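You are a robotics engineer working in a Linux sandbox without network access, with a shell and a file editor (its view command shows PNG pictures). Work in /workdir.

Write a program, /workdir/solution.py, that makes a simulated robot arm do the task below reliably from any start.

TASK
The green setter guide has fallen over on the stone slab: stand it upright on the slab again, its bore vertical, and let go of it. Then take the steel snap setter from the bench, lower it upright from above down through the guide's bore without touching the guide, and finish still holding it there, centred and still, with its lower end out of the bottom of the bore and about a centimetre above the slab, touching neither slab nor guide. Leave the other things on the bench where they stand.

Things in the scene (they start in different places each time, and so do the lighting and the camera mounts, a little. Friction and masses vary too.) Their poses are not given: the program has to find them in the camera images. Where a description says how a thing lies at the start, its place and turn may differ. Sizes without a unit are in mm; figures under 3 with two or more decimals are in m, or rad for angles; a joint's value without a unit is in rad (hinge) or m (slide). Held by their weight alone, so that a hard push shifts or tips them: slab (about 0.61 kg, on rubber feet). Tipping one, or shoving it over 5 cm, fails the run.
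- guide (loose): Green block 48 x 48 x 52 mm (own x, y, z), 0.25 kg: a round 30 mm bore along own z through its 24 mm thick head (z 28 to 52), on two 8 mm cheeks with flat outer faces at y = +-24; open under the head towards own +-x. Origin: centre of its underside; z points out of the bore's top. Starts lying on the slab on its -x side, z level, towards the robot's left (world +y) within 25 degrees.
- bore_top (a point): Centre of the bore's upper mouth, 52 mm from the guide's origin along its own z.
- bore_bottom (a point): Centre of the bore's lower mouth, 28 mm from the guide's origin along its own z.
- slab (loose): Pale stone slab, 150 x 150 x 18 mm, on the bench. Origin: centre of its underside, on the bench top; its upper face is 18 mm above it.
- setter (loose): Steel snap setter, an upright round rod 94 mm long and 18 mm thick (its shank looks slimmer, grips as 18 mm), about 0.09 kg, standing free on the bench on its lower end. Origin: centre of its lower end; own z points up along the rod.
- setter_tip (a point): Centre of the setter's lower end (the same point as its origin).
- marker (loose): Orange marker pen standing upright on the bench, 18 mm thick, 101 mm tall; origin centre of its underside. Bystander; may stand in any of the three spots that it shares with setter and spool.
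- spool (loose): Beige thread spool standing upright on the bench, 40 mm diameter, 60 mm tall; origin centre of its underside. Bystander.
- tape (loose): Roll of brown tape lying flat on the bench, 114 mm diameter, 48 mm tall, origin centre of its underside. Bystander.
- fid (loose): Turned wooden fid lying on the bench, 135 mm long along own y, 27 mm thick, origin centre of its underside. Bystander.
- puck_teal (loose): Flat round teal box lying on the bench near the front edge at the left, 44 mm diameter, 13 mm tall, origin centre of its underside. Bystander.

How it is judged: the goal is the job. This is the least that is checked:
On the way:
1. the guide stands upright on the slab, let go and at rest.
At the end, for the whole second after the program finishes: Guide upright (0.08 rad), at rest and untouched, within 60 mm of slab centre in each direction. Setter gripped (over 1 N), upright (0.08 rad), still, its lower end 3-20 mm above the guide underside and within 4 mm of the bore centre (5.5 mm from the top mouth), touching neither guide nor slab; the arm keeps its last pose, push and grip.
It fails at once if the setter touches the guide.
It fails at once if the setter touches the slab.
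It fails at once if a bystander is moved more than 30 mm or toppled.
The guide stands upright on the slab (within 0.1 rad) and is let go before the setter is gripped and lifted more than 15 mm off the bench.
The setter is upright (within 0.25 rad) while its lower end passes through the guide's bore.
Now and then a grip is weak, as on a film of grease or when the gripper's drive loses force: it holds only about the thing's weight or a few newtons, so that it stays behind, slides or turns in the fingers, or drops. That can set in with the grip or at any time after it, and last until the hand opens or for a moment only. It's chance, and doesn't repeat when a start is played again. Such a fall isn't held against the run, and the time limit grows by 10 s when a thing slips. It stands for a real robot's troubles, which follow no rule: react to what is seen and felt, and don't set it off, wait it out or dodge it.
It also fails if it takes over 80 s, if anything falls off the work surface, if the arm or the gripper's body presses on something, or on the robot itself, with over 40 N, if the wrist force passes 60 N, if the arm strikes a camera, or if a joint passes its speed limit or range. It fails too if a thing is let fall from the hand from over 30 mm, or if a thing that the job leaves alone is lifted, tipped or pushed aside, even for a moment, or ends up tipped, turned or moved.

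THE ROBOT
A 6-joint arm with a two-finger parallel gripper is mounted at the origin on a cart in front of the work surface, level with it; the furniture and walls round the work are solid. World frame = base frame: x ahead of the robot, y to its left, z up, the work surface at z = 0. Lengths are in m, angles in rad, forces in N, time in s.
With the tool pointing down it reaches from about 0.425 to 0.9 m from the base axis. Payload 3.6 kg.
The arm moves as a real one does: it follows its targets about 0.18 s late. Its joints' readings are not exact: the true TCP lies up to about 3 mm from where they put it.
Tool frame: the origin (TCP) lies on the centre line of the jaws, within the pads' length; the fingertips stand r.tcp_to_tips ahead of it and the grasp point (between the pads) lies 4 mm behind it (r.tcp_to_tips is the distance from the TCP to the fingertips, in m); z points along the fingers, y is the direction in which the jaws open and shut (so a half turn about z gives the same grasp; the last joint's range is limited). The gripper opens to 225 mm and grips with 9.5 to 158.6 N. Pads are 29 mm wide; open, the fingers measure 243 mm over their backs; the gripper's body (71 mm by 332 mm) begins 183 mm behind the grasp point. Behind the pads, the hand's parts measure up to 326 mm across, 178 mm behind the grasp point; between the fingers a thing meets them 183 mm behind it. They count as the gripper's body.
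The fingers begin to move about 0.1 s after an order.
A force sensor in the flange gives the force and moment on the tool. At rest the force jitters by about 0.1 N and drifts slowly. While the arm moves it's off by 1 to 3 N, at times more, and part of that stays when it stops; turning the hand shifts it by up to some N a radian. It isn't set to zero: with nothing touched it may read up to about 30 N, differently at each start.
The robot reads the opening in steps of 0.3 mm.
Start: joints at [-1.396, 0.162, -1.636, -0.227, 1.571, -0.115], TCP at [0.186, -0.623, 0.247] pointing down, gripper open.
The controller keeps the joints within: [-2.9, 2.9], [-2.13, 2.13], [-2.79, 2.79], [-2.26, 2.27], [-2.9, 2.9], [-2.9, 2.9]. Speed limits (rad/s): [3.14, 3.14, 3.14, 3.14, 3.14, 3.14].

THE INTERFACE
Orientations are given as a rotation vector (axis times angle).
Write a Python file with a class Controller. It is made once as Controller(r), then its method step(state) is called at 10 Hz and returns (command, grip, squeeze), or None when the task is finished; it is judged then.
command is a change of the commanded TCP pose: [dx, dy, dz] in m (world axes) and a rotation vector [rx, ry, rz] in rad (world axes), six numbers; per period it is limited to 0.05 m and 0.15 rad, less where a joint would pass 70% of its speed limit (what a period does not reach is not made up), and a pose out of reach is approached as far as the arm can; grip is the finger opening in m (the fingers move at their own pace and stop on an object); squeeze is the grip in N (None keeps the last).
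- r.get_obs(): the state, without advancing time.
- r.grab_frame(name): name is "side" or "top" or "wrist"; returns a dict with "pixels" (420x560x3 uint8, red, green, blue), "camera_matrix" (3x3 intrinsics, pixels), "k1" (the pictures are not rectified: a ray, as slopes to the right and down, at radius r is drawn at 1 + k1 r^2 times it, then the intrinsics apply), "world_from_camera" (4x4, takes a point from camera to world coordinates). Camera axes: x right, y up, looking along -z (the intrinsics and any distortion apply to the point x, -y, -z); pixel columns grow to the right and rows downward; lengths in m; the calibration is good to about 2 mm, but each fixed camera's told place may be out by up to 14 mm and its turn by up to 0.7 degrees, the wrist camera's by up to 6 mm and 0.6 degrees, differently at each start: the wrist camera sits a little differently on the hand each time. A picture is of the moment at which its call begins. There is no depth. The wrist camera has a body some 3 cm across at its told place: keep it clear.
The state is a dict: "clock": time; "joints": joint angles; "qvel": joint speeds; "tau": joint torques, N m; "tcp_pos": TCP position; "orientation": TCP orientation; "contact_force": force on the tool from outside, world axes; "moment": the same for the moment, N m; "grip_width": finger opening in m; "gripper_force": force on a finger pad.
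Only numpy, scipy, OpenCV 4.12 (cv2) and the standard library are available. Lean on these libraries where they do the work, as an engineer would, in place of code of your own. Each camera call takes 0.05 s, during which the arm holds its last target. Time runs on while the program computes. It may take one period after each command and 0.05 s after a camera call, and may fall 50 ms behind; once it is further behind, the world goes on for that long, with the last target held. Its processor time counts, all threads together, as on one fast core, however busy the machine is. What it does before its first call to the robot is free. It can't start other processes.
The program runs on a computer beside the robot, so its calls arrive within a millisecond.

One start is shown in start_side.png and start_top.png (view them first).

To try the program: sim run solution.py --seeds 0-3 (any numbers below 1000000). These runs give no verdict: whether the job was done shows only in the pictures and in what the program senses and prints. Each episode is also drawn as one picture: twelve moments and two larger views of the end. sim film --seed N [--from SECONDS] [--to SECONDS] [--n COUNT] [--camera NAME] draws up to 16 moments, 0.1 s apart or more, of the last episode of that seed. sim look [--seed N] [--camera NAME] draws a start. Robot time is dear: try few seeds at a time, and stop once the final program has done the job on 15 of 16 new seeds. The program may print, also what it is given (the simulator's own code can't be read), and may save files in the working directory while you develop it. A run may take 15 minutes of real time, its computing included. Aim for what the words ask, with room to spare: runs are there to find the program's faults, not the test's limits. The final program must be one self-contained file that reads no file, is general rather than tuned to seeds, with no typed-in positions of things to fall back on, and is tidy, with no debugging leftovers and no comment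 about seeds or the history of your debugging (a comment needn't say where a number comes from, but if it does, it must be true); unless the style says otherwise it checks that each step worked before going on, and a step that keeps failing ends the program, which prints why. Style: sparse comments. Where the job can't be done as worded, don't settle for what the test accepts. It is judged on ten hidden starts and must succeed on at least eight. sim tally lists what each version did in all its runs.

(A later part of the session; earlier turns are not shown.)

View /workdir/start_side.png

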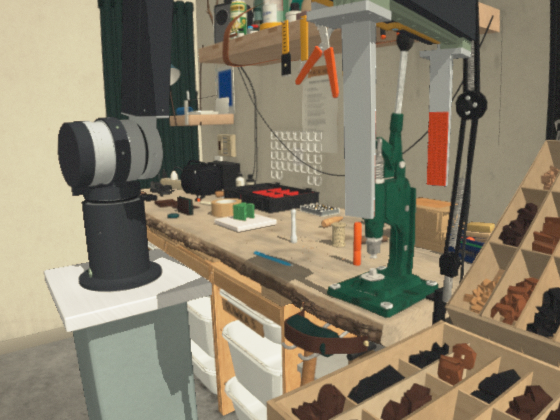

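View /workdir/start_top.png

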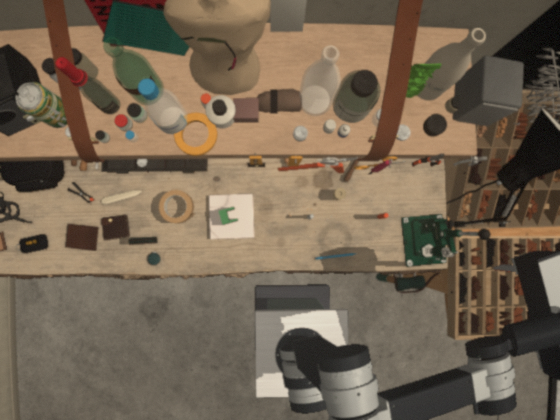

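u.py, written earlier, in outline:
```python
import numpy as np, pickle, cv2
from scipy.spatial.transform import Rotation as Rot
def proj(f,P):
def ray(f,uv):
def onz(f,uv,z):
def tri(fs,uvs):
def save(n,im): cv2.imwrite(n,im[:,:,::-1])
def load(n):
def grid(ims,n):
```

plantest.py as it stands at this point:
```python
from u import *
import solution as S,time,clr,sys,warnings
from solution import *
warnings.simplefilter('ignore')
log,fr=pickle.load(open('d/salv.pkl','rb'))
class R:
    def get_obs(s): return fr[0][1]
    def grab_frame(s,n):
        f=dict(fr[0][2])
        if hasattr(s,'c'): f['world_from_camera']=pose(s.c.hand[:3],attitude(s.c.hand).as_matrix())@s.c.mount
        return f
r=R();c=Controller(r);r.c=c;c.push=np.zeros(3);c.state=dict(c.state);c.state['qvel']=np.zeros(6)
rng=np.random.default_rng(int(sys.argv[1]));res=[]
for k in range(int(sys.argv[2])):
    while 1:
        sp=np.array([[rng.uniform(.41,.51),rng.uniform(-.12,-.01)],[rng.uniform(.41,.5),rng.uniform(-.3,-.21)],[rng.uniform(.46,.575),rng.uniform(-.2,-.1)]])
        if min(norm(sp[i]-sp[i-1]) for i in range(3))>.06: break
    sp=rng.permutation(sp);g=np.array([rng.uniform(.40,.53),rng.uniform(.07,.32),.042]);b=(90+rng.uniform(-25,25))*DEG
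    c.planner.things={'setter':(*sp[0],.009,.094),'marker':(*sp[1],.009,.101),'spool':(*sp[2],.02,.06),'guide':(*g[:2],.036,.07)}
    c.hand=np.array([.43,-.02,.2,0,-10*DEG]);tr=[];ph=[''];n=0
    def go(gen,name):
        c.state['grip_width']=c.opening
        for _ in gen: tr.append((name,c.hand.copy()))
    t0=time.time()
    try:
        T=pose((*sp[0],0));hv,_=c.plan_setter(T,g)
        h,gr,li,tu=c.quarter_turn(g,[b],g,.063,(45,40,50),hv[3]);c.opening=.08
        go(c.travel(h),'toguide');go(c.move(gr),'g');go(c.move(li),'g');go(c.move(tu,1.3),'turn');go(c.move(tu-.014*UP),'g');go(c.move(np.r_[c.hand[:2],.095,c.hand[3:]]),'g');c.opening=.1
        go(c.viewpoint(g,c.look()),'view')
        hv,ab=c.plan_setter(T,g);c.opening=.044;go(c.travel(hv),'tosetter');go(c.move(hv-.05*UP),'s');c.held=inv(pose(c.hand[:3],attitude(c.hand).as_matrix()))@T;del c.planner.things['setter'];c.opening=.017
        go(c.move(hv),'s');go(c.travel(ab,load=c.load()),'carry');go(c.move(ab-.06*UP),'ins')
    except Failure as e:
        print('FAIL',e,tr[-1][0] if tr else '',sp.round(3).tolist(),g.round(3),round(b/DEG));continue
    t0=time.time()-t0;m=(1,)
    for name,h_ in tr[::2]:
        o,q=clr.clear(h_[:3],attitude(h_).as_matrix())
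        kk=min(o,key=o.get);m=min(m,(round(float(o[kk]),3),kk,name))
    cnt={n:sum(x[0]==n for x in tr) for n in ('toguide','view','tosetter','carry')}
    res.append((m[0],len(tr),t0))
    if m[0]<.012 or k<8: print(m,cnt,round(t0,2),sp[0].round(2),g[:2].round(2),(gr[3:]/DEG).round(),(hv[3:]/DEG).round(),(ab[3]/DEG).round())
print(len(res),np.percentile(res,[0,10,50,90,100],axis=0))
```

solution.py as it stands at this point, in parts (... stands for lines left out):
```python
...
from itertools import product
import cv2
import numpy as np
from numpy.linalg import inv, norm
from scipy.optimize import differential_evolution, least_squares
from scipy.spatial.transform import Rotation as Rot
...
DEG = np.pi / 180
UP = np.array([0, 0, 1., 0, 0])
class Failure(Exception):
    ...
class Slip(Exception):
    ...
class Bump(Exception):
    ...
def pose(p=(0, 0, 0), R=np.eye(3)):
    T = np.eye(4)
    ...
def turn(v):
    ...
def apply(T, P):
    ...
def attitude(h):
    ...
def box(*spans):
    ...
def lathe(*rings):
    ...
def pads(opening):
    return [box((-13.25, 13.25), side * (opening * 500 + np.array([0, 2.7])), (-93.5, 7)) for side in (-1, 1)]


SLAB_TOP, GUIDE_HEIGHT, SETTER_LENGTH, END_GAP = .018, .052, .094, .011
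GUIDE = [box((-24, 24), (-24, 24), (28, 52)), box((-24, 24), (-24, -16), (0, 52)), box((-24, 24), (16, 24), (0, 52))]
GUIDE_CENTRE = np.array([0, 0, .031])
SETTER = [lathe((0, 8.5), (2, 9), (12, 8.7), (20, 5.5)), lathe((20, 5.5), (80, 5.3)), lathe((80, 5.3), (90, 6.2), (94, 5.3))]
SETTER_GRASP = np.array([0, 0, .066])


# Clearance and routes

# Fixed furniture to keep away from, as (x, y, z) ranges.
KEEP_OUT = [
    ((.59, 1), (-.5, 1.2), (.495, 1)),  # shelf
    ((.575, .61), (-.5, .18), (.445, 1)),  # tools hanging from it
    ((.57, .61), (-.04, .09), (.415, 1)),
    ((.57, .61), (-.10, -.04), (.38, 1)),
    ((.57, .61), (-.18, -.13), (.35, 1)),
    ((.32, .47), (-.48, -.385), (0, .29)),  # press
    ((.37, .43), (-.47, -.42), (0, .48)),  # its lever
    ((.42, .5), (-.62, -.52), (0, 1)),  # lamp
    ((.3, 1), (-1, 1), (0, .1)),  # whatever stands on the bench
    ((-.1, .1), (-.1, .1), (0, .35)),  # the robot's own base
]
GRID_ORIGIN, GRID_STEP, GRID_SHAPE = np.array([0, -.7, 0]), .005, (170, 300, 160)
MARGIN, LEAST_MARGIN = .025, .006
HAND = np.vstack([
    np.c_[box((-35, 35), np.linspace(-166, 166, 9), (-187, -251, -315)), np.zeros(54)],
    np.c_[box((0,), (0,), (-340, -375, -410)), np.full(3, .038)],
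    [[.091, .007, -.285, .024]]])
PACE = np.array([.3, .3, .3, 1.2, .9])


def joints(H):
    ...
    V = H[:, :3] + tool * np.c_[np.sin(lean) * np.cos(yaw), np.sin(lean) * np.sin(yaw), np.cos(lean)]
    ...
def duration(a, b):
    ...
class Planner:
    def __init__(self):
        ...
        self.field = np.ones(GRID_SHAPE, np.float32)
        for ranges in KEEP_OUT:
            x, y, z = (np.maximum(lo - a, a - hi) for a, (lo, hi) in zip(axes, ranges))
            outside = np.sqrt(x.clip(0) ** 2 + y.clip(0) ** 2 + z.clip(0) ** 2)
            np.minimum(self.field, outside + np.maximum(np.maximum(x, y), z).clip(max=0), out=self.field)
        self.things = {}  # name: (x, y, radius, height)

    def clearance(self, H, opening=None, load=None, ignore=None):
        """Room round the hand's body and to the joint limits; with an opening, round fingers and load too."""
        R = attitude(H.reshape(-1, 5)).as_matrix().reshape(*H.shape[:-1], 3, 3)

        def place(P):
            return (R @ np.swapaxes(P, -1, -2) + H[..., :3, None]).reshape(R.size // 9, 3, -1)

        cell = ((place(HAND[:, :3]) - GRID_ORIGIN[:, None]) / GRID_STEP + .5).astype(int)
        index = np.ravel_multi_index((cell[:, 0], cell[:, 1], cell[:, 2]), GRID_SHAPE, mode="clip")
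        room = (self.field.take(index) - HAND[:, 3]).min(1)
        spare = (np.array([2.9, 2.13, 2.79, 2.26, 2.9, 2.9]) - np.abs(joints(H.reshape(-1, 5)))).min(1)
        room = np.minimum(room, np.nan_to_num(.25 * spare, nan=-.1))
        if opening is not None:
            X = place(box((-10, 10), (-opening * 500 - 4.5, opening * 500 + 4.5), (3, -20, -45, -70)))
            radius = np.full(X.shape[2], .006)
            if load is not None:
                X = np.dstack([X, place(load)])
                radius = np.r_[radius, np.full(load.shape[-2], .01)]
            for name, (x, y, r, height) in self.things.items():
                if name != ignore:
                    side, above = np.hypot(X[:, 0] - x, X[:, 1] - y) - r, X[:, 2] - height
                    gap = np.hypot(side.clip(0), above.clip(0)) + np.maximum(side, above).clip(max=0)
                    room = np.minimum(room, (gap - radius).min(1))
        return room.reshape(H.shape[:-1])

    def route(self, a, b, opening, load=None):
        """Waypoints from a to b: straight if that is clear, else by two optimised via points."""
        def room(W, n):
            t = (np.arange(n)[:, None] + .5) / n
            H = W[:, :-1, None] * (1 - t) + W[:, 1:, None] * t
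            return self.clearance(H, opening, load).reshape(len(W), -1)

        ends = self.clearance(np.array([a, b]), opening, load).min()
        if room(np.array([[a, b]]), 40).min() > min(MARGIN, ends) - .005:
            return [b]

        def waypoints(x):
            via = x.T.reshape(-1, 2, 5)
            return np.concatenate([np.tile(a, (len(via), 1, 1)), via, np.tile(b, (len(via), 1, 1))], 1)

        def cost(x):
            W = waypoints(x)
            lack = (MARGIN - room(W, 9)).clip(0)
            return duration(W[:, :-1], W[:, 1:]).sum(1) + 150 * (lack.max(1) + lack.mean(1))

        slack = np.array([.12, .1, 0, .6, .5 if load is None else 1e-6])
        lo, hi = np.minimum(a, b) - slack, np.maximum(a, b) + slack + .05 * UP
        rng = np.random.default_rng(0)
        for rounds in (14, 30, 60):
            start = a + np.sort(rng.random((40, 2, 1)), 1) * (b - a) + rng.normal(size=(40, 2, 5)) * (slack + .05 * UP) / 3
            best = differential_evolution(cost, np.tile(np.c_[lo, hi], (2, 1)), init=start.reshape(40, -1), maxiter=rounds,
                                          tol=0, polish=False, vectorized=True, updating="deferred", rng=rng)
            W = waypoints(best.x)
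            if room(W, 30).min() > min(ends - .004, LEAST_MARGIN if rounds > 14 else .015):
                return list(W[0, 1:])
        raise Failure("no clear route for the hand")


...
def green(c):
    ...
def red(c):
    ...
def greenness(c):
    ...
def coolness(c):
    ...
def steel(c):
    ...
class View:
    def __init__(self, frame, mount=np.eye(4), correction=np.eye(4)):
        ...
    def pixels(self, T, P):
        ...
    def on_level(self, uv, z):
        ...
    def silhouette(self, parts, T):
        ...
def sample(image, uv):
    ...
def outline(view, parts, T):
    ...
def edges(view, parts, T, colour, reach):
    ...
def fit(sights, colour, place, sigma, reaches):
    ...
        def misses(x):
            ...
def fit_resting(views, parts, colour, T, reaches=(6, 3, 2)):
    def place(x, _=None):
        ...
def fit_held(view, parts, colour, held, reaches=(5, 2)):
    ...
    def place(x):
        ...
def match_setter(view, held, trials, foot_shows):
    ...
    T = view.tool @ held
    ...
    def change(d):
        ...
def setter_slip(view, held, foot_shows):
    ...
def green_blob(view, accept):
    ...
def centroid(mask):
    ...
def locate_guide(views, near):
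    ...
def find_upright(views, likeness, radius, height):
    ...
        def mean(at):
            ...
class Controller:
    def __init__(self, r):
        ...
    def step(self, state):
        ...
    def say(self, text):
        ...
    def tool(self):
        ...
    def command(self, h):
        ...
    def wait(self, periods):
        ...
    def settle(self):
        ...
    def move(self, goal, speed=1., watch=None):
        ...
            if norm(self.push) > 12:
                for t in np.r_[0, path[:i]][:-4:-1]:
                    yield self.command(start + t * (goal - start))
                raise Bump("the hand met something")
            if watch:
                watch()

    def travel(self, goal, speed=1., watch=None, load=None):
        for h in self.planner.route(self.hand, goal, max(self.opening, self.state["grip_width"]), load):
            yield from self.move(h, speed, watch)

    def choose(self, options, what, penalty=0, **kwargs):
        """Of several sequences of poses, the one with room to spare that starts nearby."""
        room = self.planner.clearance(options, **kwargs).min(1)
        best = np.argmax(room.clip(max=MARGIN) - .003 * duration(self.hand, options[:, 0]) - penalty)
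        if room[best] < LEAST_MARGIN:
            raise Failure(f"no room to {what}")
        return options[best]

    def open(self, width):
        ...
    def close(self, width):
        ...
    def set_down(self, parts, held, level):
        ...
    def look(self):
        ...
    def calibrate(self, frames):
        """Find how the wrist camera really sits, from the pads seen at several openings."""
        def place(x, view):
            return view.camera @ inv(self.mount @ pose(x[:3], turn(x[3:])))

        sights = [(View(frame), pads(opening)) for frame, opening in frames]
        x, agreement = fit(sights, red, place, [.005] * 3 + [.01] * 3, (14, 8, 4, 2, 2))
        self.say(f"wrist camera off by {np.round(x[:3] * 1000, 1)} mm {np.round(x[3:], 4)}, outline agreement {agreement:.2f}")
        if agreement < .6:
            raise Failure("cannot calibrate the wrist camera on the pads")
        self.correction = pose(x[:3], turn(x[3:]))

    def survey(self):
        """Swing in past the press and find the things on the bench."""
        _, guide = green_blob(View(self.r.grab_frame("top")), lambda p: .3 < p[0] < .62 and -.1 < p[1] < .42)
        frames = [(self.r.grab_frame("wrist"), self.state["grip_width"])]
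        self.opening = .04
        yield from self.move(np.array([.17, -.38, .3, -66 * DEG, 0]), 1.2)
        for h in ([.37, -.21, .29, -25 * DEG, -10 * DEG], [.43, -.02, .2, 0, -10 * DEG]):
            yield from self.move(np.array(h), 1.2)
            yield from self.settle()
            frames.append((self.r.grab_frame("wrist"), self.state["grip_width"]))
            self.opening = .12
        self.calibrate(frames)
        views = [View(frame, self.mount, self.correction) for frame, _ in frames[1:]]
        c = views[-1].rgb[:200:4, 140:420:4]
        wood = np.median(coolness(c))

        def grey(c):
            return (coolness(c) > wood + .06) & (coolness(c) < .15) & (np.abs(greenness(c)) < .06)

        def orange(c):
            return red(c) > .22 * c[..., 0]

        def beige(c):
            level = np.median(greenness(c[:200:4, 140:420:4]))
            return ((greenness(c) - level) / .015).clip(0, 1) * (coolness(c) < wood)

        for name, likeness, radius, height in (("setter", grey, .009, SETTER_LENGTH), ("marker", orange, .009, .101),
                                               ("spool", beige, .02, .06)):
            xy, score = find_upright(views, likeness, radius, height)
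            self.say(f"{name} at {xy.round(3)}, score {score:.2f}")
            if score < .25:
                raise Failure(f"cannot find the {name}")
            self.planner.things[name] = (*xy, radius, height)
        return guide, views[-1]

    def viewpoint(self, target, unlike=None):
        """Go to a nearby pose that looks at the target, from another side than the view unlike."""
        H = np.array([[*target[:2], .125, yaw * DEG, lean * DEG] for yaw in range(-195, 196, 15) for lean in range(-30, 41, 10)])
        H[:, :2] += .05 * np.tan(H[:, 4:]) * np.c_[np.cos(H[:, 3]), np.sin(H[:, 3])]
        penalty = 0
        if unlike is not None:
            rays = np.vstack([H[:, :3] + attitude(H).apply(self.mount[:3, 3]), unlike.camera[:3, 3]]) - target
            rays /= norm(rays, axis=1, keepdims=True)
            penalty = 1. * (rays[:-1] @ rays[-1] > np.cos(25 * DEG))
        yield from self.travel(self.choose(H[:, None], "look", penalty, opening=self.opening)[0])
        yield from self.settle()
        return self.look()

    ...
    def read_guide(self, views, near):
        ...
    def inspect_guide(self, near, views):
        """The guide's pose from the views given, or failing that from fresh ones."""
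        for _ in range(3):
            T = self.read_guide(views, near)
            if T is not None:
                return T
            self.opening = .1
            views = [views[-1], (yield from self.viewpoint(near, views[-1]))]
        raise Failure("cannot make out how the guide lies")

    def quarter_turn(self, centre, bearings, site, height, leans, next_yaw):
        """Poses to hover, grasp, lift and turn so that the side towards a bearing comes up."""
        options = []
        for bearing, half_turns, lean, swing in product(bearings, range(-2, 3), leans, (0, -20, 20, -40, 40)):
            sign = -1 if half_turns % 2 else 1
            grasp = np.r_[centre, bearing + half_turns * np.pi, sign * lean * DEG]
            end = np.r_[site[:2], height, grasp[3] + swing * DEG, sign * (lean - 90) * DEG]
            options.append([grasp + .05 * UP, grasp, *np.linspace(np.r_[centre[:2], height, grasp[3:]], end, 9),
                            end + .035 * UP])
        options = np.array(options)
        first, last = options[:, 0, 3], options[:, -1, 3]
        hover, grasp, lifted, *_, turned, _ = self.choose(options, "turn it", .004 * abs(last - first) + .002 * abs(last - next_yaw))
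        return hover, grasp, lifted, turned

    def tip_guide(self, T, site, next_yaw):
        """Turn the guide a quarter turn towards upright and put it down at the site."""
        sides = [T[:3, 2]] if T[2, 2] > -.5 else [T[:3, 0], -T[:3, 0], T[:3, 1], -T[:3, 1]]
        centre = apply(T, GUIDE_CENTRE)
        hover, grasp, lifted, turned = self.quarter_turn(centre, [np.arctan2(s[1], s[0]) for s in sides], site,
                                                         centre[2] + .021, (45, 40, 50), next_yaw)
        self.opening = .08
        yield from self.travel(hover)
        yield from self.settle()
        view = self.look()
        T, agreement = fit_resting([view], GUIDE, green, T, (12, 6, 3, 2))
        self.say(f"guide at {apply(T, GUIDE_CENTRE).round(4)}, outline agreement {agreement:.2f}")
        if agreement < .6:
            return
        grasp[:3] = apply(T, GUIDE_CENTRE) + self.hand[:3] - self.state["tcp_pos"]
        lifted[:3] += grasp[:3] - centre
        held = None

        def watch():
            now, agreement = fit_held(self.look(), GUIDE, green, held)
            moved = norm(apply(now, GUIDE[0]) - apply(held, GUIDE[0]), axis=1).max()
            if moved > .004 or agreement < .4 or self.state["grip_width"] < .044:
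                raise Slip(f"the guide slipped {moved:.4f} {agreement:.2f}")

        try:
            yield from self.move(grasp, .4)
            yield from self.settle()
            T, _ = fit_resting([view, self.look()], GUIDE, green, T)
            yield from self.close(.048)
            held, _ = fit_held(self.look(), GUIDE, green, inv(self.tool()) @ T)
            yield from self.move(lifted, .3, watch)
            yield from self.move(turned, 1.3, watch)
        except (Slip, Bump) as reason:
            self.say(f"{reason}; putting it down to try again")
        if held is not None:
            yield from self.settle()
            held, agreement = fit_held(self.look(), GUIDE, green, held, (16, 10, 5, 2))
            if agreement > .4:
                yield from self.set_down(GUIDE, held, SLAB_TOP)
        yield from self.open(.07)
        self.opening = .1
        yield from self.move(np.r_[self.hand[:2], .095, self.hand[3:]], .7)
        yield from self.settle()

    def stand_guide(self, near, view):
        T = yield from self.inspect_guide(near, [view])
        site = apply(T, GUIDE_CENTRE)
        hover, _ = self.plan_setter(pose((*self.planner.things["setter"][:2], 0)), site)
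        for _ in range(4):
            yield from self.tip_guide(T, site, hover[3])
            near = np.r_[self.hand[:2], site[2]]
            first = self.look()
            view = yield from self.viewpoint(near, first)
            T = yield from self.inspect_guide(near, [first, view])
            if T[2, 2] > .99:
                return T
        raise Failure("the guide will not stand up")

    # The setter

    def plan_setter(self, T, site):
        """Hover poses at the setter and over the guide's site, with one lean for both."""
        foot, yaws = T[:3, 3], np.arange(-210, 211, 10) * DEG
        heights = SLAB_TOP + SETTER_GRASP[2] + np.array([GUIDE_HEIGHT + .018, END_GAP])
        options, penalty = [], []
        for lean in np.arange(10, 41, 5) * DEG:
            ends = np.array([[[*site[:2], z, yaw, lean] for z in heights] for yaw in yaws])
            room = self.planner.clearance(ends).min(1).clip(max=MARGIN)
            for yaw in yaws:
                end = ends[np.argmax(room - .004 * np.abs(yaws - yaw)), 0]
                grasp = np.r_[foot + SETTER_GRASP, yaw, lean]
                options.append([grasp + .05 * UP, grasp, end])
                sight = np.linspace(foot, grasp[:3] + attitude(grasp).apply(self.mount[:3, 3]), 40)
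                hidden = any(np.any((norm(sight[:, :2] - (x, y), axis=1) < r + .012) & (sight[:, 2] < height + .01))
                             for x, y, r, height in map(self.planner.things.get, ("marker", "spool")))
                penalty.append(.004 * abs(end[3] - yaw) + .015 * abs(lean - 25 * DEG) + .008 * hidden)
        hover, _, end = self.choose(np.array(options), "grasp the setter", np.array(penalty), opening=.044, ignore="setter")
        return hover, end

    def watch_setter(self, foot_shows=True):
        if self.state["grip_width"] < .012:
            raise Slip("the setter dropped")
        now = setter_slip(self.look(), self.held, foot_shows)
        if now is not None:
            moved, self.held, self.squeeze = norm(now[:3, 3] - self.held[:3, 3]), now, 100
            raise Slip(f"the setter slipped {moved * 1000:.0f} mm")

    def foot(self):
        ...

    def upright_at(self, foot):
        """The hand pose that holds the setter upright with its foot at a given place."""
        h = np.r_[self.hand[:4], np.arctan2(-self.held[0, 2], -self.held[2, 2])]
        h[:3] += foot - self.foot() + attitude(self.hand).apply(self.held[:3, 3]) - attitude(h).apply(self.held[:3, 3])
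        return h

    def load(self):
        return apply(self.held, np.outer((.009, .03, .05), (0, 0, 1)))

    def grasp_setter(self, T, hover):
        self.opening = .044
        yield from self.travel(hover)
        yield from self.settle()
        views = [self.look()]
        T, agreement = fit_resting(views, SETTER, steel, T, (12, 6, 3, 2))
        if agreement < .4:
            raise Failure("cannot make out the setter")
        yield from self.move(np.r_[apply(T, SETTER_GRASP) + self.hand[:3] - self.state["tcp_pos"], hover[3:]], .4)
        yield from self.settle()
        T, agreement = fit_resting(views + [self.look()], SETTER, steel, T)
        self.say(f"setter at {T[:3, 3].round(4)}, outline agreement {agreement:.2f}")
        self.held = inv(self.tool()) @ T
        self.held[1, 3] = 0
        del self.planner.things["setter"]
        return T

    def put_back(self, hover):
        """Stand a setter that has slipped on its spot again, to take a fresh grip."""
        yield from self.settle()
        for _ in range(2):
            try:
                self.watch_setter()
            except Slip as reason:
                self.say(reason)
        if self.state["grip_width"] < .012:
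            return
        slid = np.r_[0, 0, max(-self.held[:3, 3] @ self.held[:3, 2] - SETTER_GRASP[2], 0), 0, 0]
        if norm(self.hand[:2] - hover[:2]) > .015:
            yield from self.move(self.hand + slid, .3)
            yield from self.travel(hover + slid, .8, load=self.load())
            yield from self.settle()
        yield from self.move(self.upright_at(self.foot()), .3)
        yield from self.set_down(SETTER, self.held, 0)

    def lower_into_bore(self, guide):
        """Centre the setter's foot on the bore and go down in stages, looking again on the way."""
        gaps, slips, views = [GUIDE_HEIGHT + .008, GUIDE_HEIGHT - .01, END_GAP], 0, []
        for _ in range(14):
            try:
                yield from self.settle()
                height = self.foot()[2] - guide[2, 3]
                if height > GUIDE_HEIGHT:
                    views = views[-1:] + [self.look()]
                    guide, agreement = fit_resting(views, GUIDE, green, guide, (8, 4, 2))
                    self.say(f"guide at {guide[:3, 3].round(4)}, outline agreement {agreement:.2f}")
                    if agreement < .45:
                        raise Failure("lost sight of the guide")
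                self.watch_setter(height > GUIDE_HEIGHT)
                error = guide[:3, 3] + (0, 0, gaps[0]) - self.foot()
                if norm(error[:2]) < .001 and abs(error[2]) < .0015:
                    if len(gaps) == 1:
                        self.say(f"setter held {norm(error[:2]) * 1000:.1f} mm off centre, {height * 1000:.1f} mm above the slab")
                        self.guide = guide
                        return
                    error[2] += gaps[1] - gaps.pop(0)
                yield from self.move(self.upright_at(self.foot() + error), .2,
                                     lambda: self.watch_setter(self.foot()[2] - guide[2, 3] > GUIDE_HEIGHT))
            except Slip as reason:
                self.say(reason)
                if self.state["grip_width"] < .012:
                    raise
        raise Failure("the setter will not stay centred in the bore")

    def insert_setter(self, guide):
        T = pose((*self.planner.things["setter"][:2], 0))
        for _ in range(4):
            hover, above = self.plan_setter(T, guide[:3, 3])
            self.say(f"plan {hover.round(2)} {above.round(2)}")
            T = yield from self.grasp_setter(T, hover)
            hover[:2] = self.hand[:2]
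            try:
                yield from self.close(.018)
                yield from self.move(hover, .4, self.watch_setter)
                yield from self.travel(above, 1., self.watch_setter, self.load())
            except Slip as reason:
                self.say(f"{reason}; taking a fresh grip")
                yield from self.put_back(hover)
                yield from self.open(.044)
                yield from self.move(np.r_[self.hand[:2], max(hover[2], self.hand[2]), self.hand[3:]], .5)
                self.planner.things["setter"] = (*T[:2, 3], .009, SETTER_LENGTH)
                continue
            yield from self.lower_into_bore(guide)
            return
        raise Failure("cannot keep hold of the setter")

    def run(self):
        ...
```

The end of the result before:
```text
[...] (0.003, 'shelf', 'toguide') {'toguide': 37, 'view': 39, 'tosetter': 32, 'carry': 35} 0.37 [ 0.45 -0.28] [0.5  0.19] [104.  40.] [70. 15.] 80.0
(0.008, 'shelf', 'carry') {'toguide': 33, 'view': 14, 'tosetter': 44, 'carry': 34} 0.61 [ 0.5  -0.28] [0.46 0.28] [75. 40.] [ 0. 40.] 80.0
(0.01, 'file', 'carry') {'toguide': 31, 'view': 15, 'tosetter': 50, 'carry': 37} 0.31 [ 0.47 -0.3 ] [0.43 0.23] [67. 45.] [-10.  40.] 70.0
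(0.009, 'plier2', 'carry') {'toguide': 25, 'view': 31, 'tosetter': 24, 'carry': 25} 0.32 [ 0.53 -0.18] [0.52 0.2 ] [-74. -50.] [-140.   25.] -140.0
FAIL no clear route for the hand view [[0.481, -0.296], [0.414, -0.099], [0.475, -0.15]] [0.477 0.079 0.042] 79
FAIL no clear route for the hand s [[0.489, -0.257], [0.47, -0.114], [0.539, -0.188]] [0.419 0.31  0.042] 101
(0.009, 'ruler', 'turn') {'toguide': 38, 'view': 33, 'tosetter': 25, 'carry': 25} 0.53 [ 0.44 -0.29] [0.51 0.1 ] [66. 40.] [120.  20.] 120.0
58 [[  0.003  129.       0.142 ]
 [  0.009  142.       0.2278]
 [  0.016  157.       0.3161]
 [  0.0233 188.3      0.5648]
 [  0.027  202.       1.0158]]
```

```bash
cd /workdir; cat > a.py <<'E'
from u import *
import itertools
B=[((.315,.425),(-.455,-.385),(0,.285)),((.40,.455),(-.46,-.39),(0,.22)),((.375,.42),(-.465,-.415),(.28,.475)),((.575,.61),(-.18,-.14),(.35,.6)),((.572,.61),(-.10,-.05),(.38,.6)),((.575,.61),(-.05,.09),(.415,.6)),((.58,.61),(-.5,.18),(.445,.6)),((.595,.7),(-.5,.6),(.495,.6))]
log,fr=pickle.load(open('d/e1.pkl','rb'))
def ov(f,x,y,w,h,k,B=B):
    im=cv2.resize(f['pixels'][y:y+h,x:x+w],None,fx=k,fy=k,interpolation=cv2.INTER_CUBIC)
    for b in B:
        C=np.array(list(itertools.product(*b)))
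        for a in C:
            for c in C:
                if (a!=c).sum()==1: cv2.polylines(im,[((proj(f,np.linspace(a,c,10))-(x,y)+.5)*k).astype(np.int32)],False,(255,255,0),1)
    return im
P=[pickle.load(open(f'd/probe_{i}.pkl','rb'))[1] for i in range(3)]
r1=np.hstack([ov(fr[9][1]['side'],260,0,200,320,3),ov(fr[2][1]['wrist'],340,0,220,320,3,B[:3]),ov(fr[5][1]['top'],380,110,140,320-10,3)[:930].repeat(1,0)[np.r_[0:930,[929]*30]]])
r2=np.vstack([ov(p['top'],200,130,336,60,5) for p in P[1:]])
save('v.png',np.vstack([r1,r2]))
E
python3 a.py
```

View /workdir/v.png

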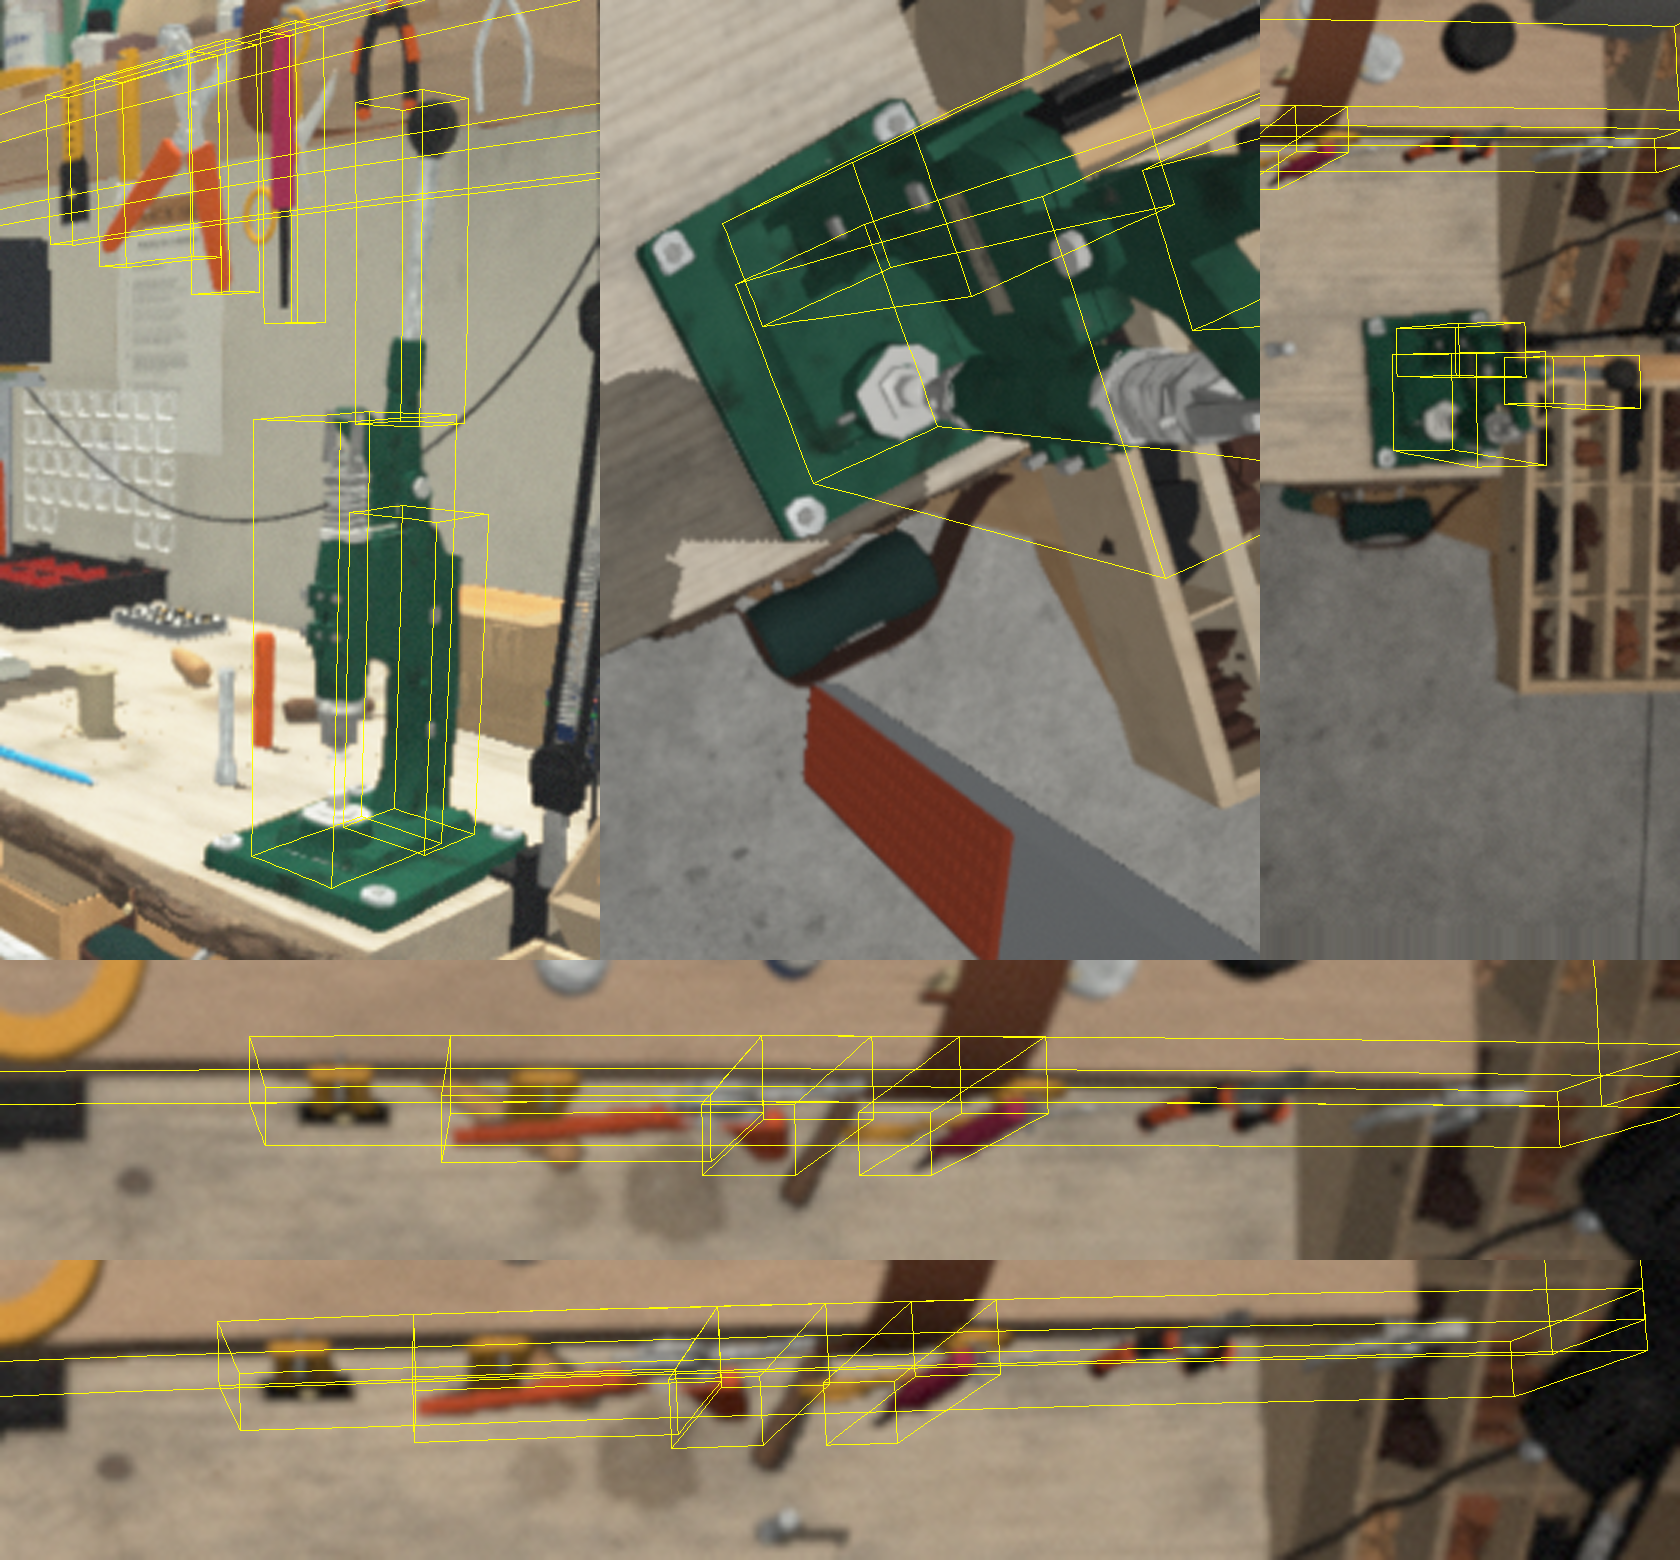

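```bash
cd /workdir; python3 - <<'E'
s=open('solution.py').read()
def rp(a,b,n=1):
    global s
    assert s.count(a)==n,a
    s=s.replace(a,b)
def between(a,b,new):
    global s
    i=s.index(a);j=s.index(b,i) if b else len(s)
    s=s[:i]+new+s[j:]
between("KEEP_OUT = [","    ((.42, .5)",'''KEEP_OUT = [
    ((.595, 1), (-.5, 1.2), (.495, 1)),  # shelf
    ((.58, .61), (-.5, 0), (.475, 1)),  # tools hanging from it
    ((.58, .61), (0, .18), (.45, 1)),
    ((.575, .61), (-.14, .09), (.415, 1)),
    ((.572, .61), (-.10, -.05), (.38, 1)),
    ((.575, .61), (-.18, -.14), (.355, 1)),
    ((.315, .425), (-.46, -.39), (0, .29)),  # press
    ((.40, .46), (-.46, -.39), (0, .22)),
    ((.375, .42), (-.47, -.415), (0, .48)),
''')
rp("np.linspace(-166, 166, 9), (-187, -251, -315)), np.zeros(54)]","np.linspace(-166, 166, 12), (-187, -315)), np.zeros(48)],\n    np.c_[box((-35, 35), (-166, -120, 120, 166), (-219, -251, -283)), np.zeros(24)]")
rp("def clearance(self, H, opening=None","def clearance(self, H, openings=None")
rp("with an opening, round","with openings, round")
rp("if opening is not None:","if openings is not None:")
rp("(-opening * 500 - 4.5, opening * 500 + 4.5)","np.outer((-1, 1), np.array(openings) * 500 + 4.5).ravel()")
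rp("a, b, opening, load=None","a, b, openings, load=None");rp("H, opening, load)","H, openings, load)");rp("b]), opening, load)","b]), openings, load)")
rp('''        for h in self.planner.route(self.hand, goal, max(self.opening, self.state["grip_width"]), load):
''','''        openings = [self.state["grip_width"]] + [self.opening] * (load is None)
        for h in self.planner.route(self.hand, goal, openings, load):
''')
rp("opening=self.opening)","openings=[self.opening])")
between("    def choose(","    def open(",'''    def rank(self, options, what, penalty=0, **kwargs):
        """Sequences of poses that are clear, those with room to spare that start nearby first."""
        room = self.planner.clearance(options, **kwargs).min(1)
        order = np.argsort(.003 * duration(self.hand, options[:, 0]) + penalty - room.clip(max=MARGIN) ** .5 * .3)
        if room.max() < LEAST_MARGIN:
            raise Failure(f"no room to {what}")
        return options[order[room[order] >= LEAST_MARGIN]]

'''.replace("room.clip(max=MARGIN)","room.clip(0, MARGIN)"))
rp('self.choose(H[:, None], "look", penalty, openings=[self.opening])[0]','self.rank(H[:, None], "look", penalty, openings=[self.opening])[0, 0]')
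rp('''        hover, grasp, lifted, *_, turned, _ = self.choose(options, "turn it", .004 * abs(last - first) + .002 * abs(last - next_yaw))
''','''        hover, grasp, lifted, *_, turned, _ = self.rank(options, "turn it", .004 * abs(last - first) + .002 * abs(last - next_yaw))[0]
''')
rp('''        if agreement < .6:
            return
''','''        if agreement < .6:
            return [view]
''')
rp('''        self.opening = .1
        yield from self.move(np.r_[self.hand[:2], .095, self.hand[3:]], .7)
        yield from self.settle()
''','''        view = self.look()
        yield from self.move(np.r_[self.hand[:2], .095, self.hand[3:]], .7)
        yield from self.settle()
        return [view, self.look()]
''')
rp("yield from self.open(.07)","yield from self.open(.08)")
between("            yield from self.tip_guide(","            if T[2, 2] > .99",'''            views = yield from self.tip_guide(T, site, next_yaw)
            T = yield from self.inspect_guide(np.r_[self.hand[:2], site[2]], views)
''')
rp('''        hover, _ = self.plan_setter(pose((*self.planner.things["setter"][:2], 0)), site)
''','''        next_yaw = self.setter_grasps(np.r_[self.planner.things["setter"][:2], 0], site)[0, 0, 3]
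''')
between("    def plan_setter(","    def watch_setter",'''    def setter_grasps(self, foot, site):
        """Poses to hover, grasp and arrive beside the guide's site, all with one lean; best first."""
        yaws = np.r_[-210:-59:10, 60:211:10] * DEG
        heights = SLAB_TOP + SETTER_GRASP[2] + np.array([GUIDE_HEIGHT + .018, END_GAP])
        options, penalty = [], []
        for lean in np.arange(10, 51, 5) * DEG:
            ends = np.array([[[*site[:2], z, yaw, lean] for z in heights] for yaw in yaws])
            room = self.planner.clearance(ends).min(1).clip(max=MARGIN)
            for yaw in yaws:
                end, last = ends[np.argmax(room - .004 * np.abs(yaws - yaw))]
                aside = .04 * np.sign(np.sin(end[3])) * np.array([-np.sin(end[3]), np.cos(end[3]), 0, 0, 0])
                grasp = np.r_[foot + SETTER_GRASP, yaw, lean]
                options.append([grasp + .055 * UP, grasp, end, end + aside])
                sight = np.linspace(foot, grasp[:3] + attitude(grasp).apply(self.mount[:3, 3]), 40)
                hidden = any(np.any((norm(sight[:, :2] - (x, y), axis=1) < r + .012) & (sight[:, 2] < height + .01))
                             for x, y, r, height in map(self.planner.things.get, ("marker", "spool")))
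                penalty.append(.004 * abs(end[3] - yaw) + .015 * abs(lean - 25 * DEG) + .008 * hidden)
        return self.rank(np.array(options), "grasp the setter", np.array(penalty), openings=[.044], ignore="setter")

    def plan_setter(self, T, site):
        """The best grasp from which the setter can also be carried to the site."""
        setter = self.planner.things.pop("setter")
        for hover, grasp, _, beside in self.setter_grasps(T[:3, 3], site)[:8]:
            load = apply(inv(pose(grasp[:3], attitude(grasp).as_matrix())) @ T, SETTER_AXIS)
            try:
                carry = self.planner.route(hover, beside, [.018], load)
            except Failure:
                continue
            self.planner.things["setter"] = setter
            return hover, carry
        raise Failure("no clear route from the setter to the guide")

''')
between("    def load(self)","    def grasp_setter","")
rp("load=self.load()","load=apply(self.held, SETTER_AXIS)")
rp("SETTER_GRASP = np.array([0, 0, .066])\n","SETTER_GRASP = np.array([0, 0, .066])\nSETTER_AXIS = box((0,), (0,), (9, 30, 50))\n")
rp("hover, above = self.plan_setter","hover, carry = self.plan_setter");rp("{above.round(2)}","{np.round(carry, 2).tolist()}")
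rp('''                yield from self.travel(above, 1., self.watch_setter, self.load())
''','''                for h in carry:
                    yield from self.move(h, 1., self.watch_setter)
''')
rp('''views = views[-1:] + [self.look()]''','''views = views[:1] + [self.look()]''')
rp('''                error = guide[:3, 3] + (0, 0, gaps[0]) - self.foot()
                if norm(error[:2]) < .001 and abs(error[2]) < .0015:''','''                error = guide[:3, 3] + (0, 0, gaps[0]) - self.foot()
                if norm(error[:2]) < (.001 if height < GUIDE_HEIGHT + .012 else .002) and abs(error[2]) < .0015:''')
rp("[GUIDE_HEIGHT + .008, GUIDE_HEIGHT - .01, END_GAP], 0, []","[GUIDE_HEIGHT + .012, END_GAP], []")
rp("gaps, slips, views =","gaps, views =")
rp("(.001 if height < GUIDE_HEIGHT + .012 else .002) and abs(error[2]) < .0015",".0012 and abs(error[2]) < .002")
rp("    def travel(self, goal, speed=1., watch=None, load=None):","    def travel(self, goal, speed=1., load=None):")
rp("yield from self.move(h, speed, watch)","yield from self.move(h, speed)")
open('solution.py','w').write(s)
s=open('plantest.py').read()
rp("hv,_=c.plan_setter(T,g)","hv=c.setter_grasps(T[:3,3],g)[0,0]")
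rp(";c.opening=.1\n        go(c.viewpoint(g,c.look()),'view')","")
rp("hv,ab=c.plan_setter(T,g);","hv,ca=c.plan_setter(T,g);ab=np.r_[g[:2],ca[-1][2:]];")
rp("go(c.travel(ab,load=c.load()),'carry');","[go(c.move(h),'carry') for h in ca];go(c.move(ab),'ins');")
rp("hv-.05*UP","hv-.055*UP");rp("m[0]<.012 or k<8","m[0]<.012 or k<4 or hv[4]>.75")
open('plantest.py','w').write(s)
s=open('clr.py').read()
between("OB={","def clear",'''import solution as _S
OB={n:tuple(zip(*b)) for n,b in zip('shelf tools ruler plier2 plier file press column lever lamp low'.split(),_S.KEEP_OUT)}
''')
open('clr.py','w').write(s)
E
for i in 1 2 3; do OMP_NUM_THREADS=1 python3 plantest.py $i 80 > d/pt$i.txt & done; wait; cat d/pt?.txt
```

```text
(0.025, 'file', 'tosetter') {'toguide': 28, 'view': 0, 'tosetter': 27, 'carry': 25} 0.28 [ 0.5  -0.16] [0.45 0.21] [-114.  -40.] [-130.   20.] -130.0
(0.015, 'file', 'carry') {'toguide': 22, 'view': 0, 'tosetter': 25, 'carry': 21} 0.28 [ 0.49 -0.06] [0.43 0.14] [-77. -40.] [-120.   25.] -110.0
(0.011, 'ruler', 'ins') {'toguide': 26, 'view': 0, 'tosetter': 18, 'carry': 17} 0.07 [ 0.44 -0.07] [0.42 0.31] [-89. -40.] [-120.   25.] -90.0
(0.008, 'file', 'tosetter') {'toguide': 34, 'view': 0, 'tosetter': 33, 'carry': 8} 0.29 [ 0.42 -0.05] [0.46 0.09] [97. 40.] [100.  35.] 100.0
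(0.009, 'plier', 'tosetter') {'toguide': 25, 'view': 0, 'tosetter': 23, 'carry': 21} 0.07 [ 0.43 -0.22] [0.42 0.27] [-81. -40.] [-130.   15.] -130.0
(0.014, 'plier2', 'tosetter') {'toguide': 34, 'view': 0, 'tosetter': 41, 'carry': 28} 0.59 [ 0.5  -0.29] [0.48 0.08] [99. 45.] [90. 50.] 90.0
(0.012, 'ruler', 'toguide') {'toguide': 35, 'view': 0, 'tosetter': 45, 'carry': 22} 0.29 [ 0.48 -0.27] [0.53 0.17] [80. 40.] [90. 50.] 90.0
(0.011, 'ruler', 'carry') {'toguide': 32, 'view': 0, 'tosetter': 32, 'carry': 36} 0.27 [ 0.57 -0.12] [0.51 0.3 ] [-114.  -45.] [-110.   25.] -90.0
(0.008, 'file', 'tosetter') {'toguide': 20, 'view': 0, 'tosetter': 18, 'carry': 24} 0.16 [ 0.46 -0.23] [0.5 0.1] [-75. -40.] [-140.   20.] -150.0
(0.015, 'plier', 'tosetter') {'toguide': 35, 'view': 0, 'tosetter': 42, 'carry': 16} 0.28 [ 0.54 -0.18] [0.48 0.17] [99. 40.] [60. 50.] 60.0
(0.01, 'plier', 'tosetter') {'toguide': 24, 'view': 0, 'tosetter': 33, 'carry': 18} 0.18 [ 0.5  -0.23] [0.46 0.17] [-80. -50.] [-140.   15.] -140.0
(0.016, 'ruler', 'toguide') {'toguide': 35, 'view': 0, 'tosetter': 41, 'carry': 26} 0.38 [ 0.45 -0.22] [0.52 0.11] [103.  40.] [90. 45.] 90.0
(0.016, 'shelf', 'turn') {'toguide': 36, 'view': 0, 'tosetter': 42, 'carry': 30} 0.38 [ 0.46 -0.23] [0.52 0.26] [74. 45.] [90. 45.] 90.0
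(0.01, 'ruler', 'tosetter') {'toguide': 35, 'view': 0, 'tosetter': 39, 'carry': 23} 0.38 [ 0.52 -0.12] [0.47 0.16] [108.  40.] [90. 40.] 90.0
(0.005, 'file', 'tosetter') {'toguide': 22, 'view': 0, 'tosetter': 20, 'carry': 25} 0.17 [ 0.46 -0.26] [0.46 0.09] [-89. -40.] [-150.   10.] -150.0
(0.015, 'plier2', 'tosetter') {'toguide': 36, 'view': 0, 'tosetter': 39, 'carry': 26} 0.39 [ 0.45 -0.22] [0.49 0.18] [79. 40.] [90. 45.] 90.0
(0.015, 'plier2', 'tosetter') {'toguide': 35, 'view': 0, 'tosetter': 40, 'carry': 29} 0.37 [ 0.48 -0.27] [0.51 0.11] [108.  40.] [90. 50.] 90.0
(0.009, 'shelf', 'turn') {'toguide': 36, 'view': 0, 'tosetter': 51, 'carry': 20} 0.29 [ 0.57 -0.19] [0.53 0.3 ] [72. 45.] [110.  40.] 110.0
(0.011, 'plier', 'tosetter') {'toguide': 27, 'view': 0, 'tosetter': 17, 'carry': 16} 0.07 [ 0.45 -0.12] [0.46 0.24] [-98. -45.] [-130.   20.] -130.0
(0.008, 'file', 'tosetter') {'toguide': 26, 'view': 0, 'tosetter': 18, 'carry': 25} 0.16 [ 0.51 -0.12] [0.47 0.24] [-99. -40.] [-140.   20.] -140.0
80 [[  0.005  112.       0.0696]
 [  0.0109 123.9      0.1639]
 [  0.018  139.       0.2812]
 [  0.025  161.1      0.3856]
 [  0.027  172.       0.5893]]
(0.023, 'file', 'tosetter') {'toguide': 23, 'view': 0, 'tosetter': 28, 'carry': 26} 0.27 [ 0.53 -0.13] [0.41 0.14] [-82. -40.] [-100.   30.] -100.0
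(0.016, 'plier2', 'tosetter') {'toguide': 40, 'view': 0, 'tosetter': 40, 'carry': 10} 0.3 [ 0.51 -0.04] [0.5  0.15] [111.  40.] [120.  30.] 120.0
(0.018, 'ruler', 'toguide') {'toguide': 35, 'view': 0, 'tosetter': 38, 'carry': 29} 0.37 [ 0.42 -0.29] [0.51 0.23] [85. 40.] [120.  15.] 120.0
(0.023, 'plier', 'carry') {'toguide': 23, 'view': 0, 'tosetter': 28, 'carry': 24} 0.26 [ 0.56 -0.14] [0.49 0.15] [-89. -40.] [-140.   20.] -140.0
(0.014, 'plier2', 'turn') {'toguide': 37, 'view': 0, 'tosetter': 38, 'carry': 23} 0.38 [ 0.46 -0.23] [0.53 0.08] [109.  40.] [80. 50.] 80.0
(0.01, 'file', 'tosetter') {'toguide': 26, 'view': 0, 'tosetter': 11, 'carry': 17} 0.26 [ 0.43 -0.03] [0.43 0.07] [-70. -40.] [-120.   25.] -120.0
(0.015, 'tools', 'carry') {'toguide': 26, 'view': 0, 'tosetter': 25, 'carry': 25} 0.39 [ 0.52 -0.1 ] [0.43 0.08] [-99. -50.] [-70.  45.] -110.0
(0.011, 'plier', 'tosetter') {'toguide': 24, 'view': 0, 'tosetter': 27, 'carry': 24} 0.25 [ 0.47 -0.12] [0.44 0.19] [-76. -50.] [-120.   20.] -120.0
(0.006, 'file', 'tosetter') {'toguide': 22, 'view': 0, 'tosetter': 15, 'carry': 24} 0.16 [ 0.48 -0.18] [0.53 0.1 ] [-95. -40.] [-130.   25.] -150.0
(0.0, 'plier2', 'tosetter') {'toguide': 36, 'view': 0, 'tosetter': 22, 'carry': 14} 0.17 [ 0.45 -0.02] [0.43 0.3 ] [109.  40.] [110.  25.] 110.0
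(0.008, 'plier2', 'toguide') {'toguide': 37, 'view': 0, 'tosetter': 33, 'carry': 11} 0.28 [ 0.51 -0.04] [0.5 0.2] [83. 40.] [120.  25.] 120.0
80 [[  0.     112.       0.0683]
 [  0.0129 129.9      0.1806]
 [  0.018  138.       0.273 ]
 [  0.025  156.2      0.3787]
 [  0.03   175.       0.4919]]
(0.015, 'lever', 'tosetter') {'toguide': 28, 'view': 0, 'tosetter': 32, 'carry': 31} 0.47 [ 0.48 -0.25] [0.42 0.25] [-109.  -40.] [-90.  20.] -110.0
(0.021, 'file', 's') {'toguide': 26, 'view': 0, 'tosetter': 30, 'carry': 25} 0.28 [ 0.54 -0.1 ] [0.48 0.24] [-100.  -40.] [-140.   20.] -140.0
(0.023, 'plier2', 'tosetter') {'toguide': 32, 'view': 0, 'tosetter': 30, 'carry': 12} 0.29 [ 0.41 -0.01] [0.4  0.25] [84. 40.] [100.  25.] 100.0
(0.015, 'plier2', 'tosetter') {'toguide': 35, 'view': 0, 'tosetter': 37, 'carry': 14} 0.5 [ 0.53 -0.17] [0.49 0.12] [106.  40.] [100.  40.] 100.0
(0.009, 'ruler', 'toguide') {'toguide': 35, 'view': 0, 'tosetter': 42, 'carry': 34} 0.6 [ 0.48 -0.26] [0.51 0.17] [89. 40.] [90. 50.] 90.0
(0.007, 'plier', 'tosetter') {'toguide': 24, 'view': 0, 'tosetter': 20, 'carry': 17} 0.07 [ 0.46 -0.1 ] [0.44 0.26] [-81. -40.] [-140.   20.] -120.0
(0.007, 'plier', 'tosetter') {'toguide': 28, 'view': 0, 'tosetter': 19, 'carry': 25} 0.15 [ 0.46 -0.12] [0.45 0.25] [-111.  -40.] [-130.   15.] -130.0
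(0.005, 'file', 'tosetter') {'toguide': 26, 'view': 0, 'tosetter': 20, 'carry': 26} 0.15 [ 0.43 -0.23] [0.44 0.15] [-109.  -40.] [-140.   10.] -140.0
(0.013, 'plier2', 'tosetter') {'toguide': 35, 'view': 0, 'tosetter': 38, 'carry': 26} 0.36 [ 0.53 -0.18] [0.52 0.2 ] [106.  45.] [90. 50.] 90.0
(0.011, 'plier', 'tosetter') {'toguide': 23, 'view': 0, 'tosetter': 31, 'carry': 27} 0.26 [ 0.47 -0.21] [0.47 0.18] [-83. -40.] [-140.   15.] -140.0
(0.008, 'plier', 'tosetter') {'toguide': 37, 'view': 0, 'tosetter': 34, 'carry': 26} 0.38 [ 0.44 -0.29] [0.51 0.1 ] [66. 50.] [120.  20.] 120.0
(0.007, 'file', 'tosetter') {'toguide': 25, 'view': 0, 'tosetter': 16, 'carry': 21} 0.15 [ 0.47 -0.14] [0.48 0.13] [-102.  -40.] [-140.   20.] -140.0
(0.011, 'file', 'tosetter') {'toguide': 37, 'view': 0, 'tosetter': 33, 'carry': 30} 0.57 [ 0.47 -0.3 ] [0.5  0.08] [109.  50.] [90. 10.] 150.0
(0.007, 'ruler', 'carry') {'toguide': 26, 'view': 0, 'tosetter': 34, 'carry': 35} 0.26 [ 0.53 -0.18] [0.5  0.31] [-95. -40.] [-100.   25.] -90.0
(0.006, 'file', 'tosetter') {'toguide': 27, 'view': 0, 'tosetter': 15, 'carry': 24} 0.15 [ 0.44 -0.06] [0.49 0.23] [-111.  -40.] [-120.   25.] -140.0
(0.011, 'plier', 'tosetter') {'toguide': 24, 'view': 0, 'tosetter': 16, 'carry': 22} 0.15 [ 0.45 -0.07] [0.46 0.21] [-86. -40.] [-130.   20.] -130.0
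80 [[  0.005  119.       0.0657]
 [  0.0108 129.8      0.2255]
 [  0.0175 142.       0.2821]
 [  0.024  159.1      0.3805]
 [  0.027  169.       0.6012]]
```

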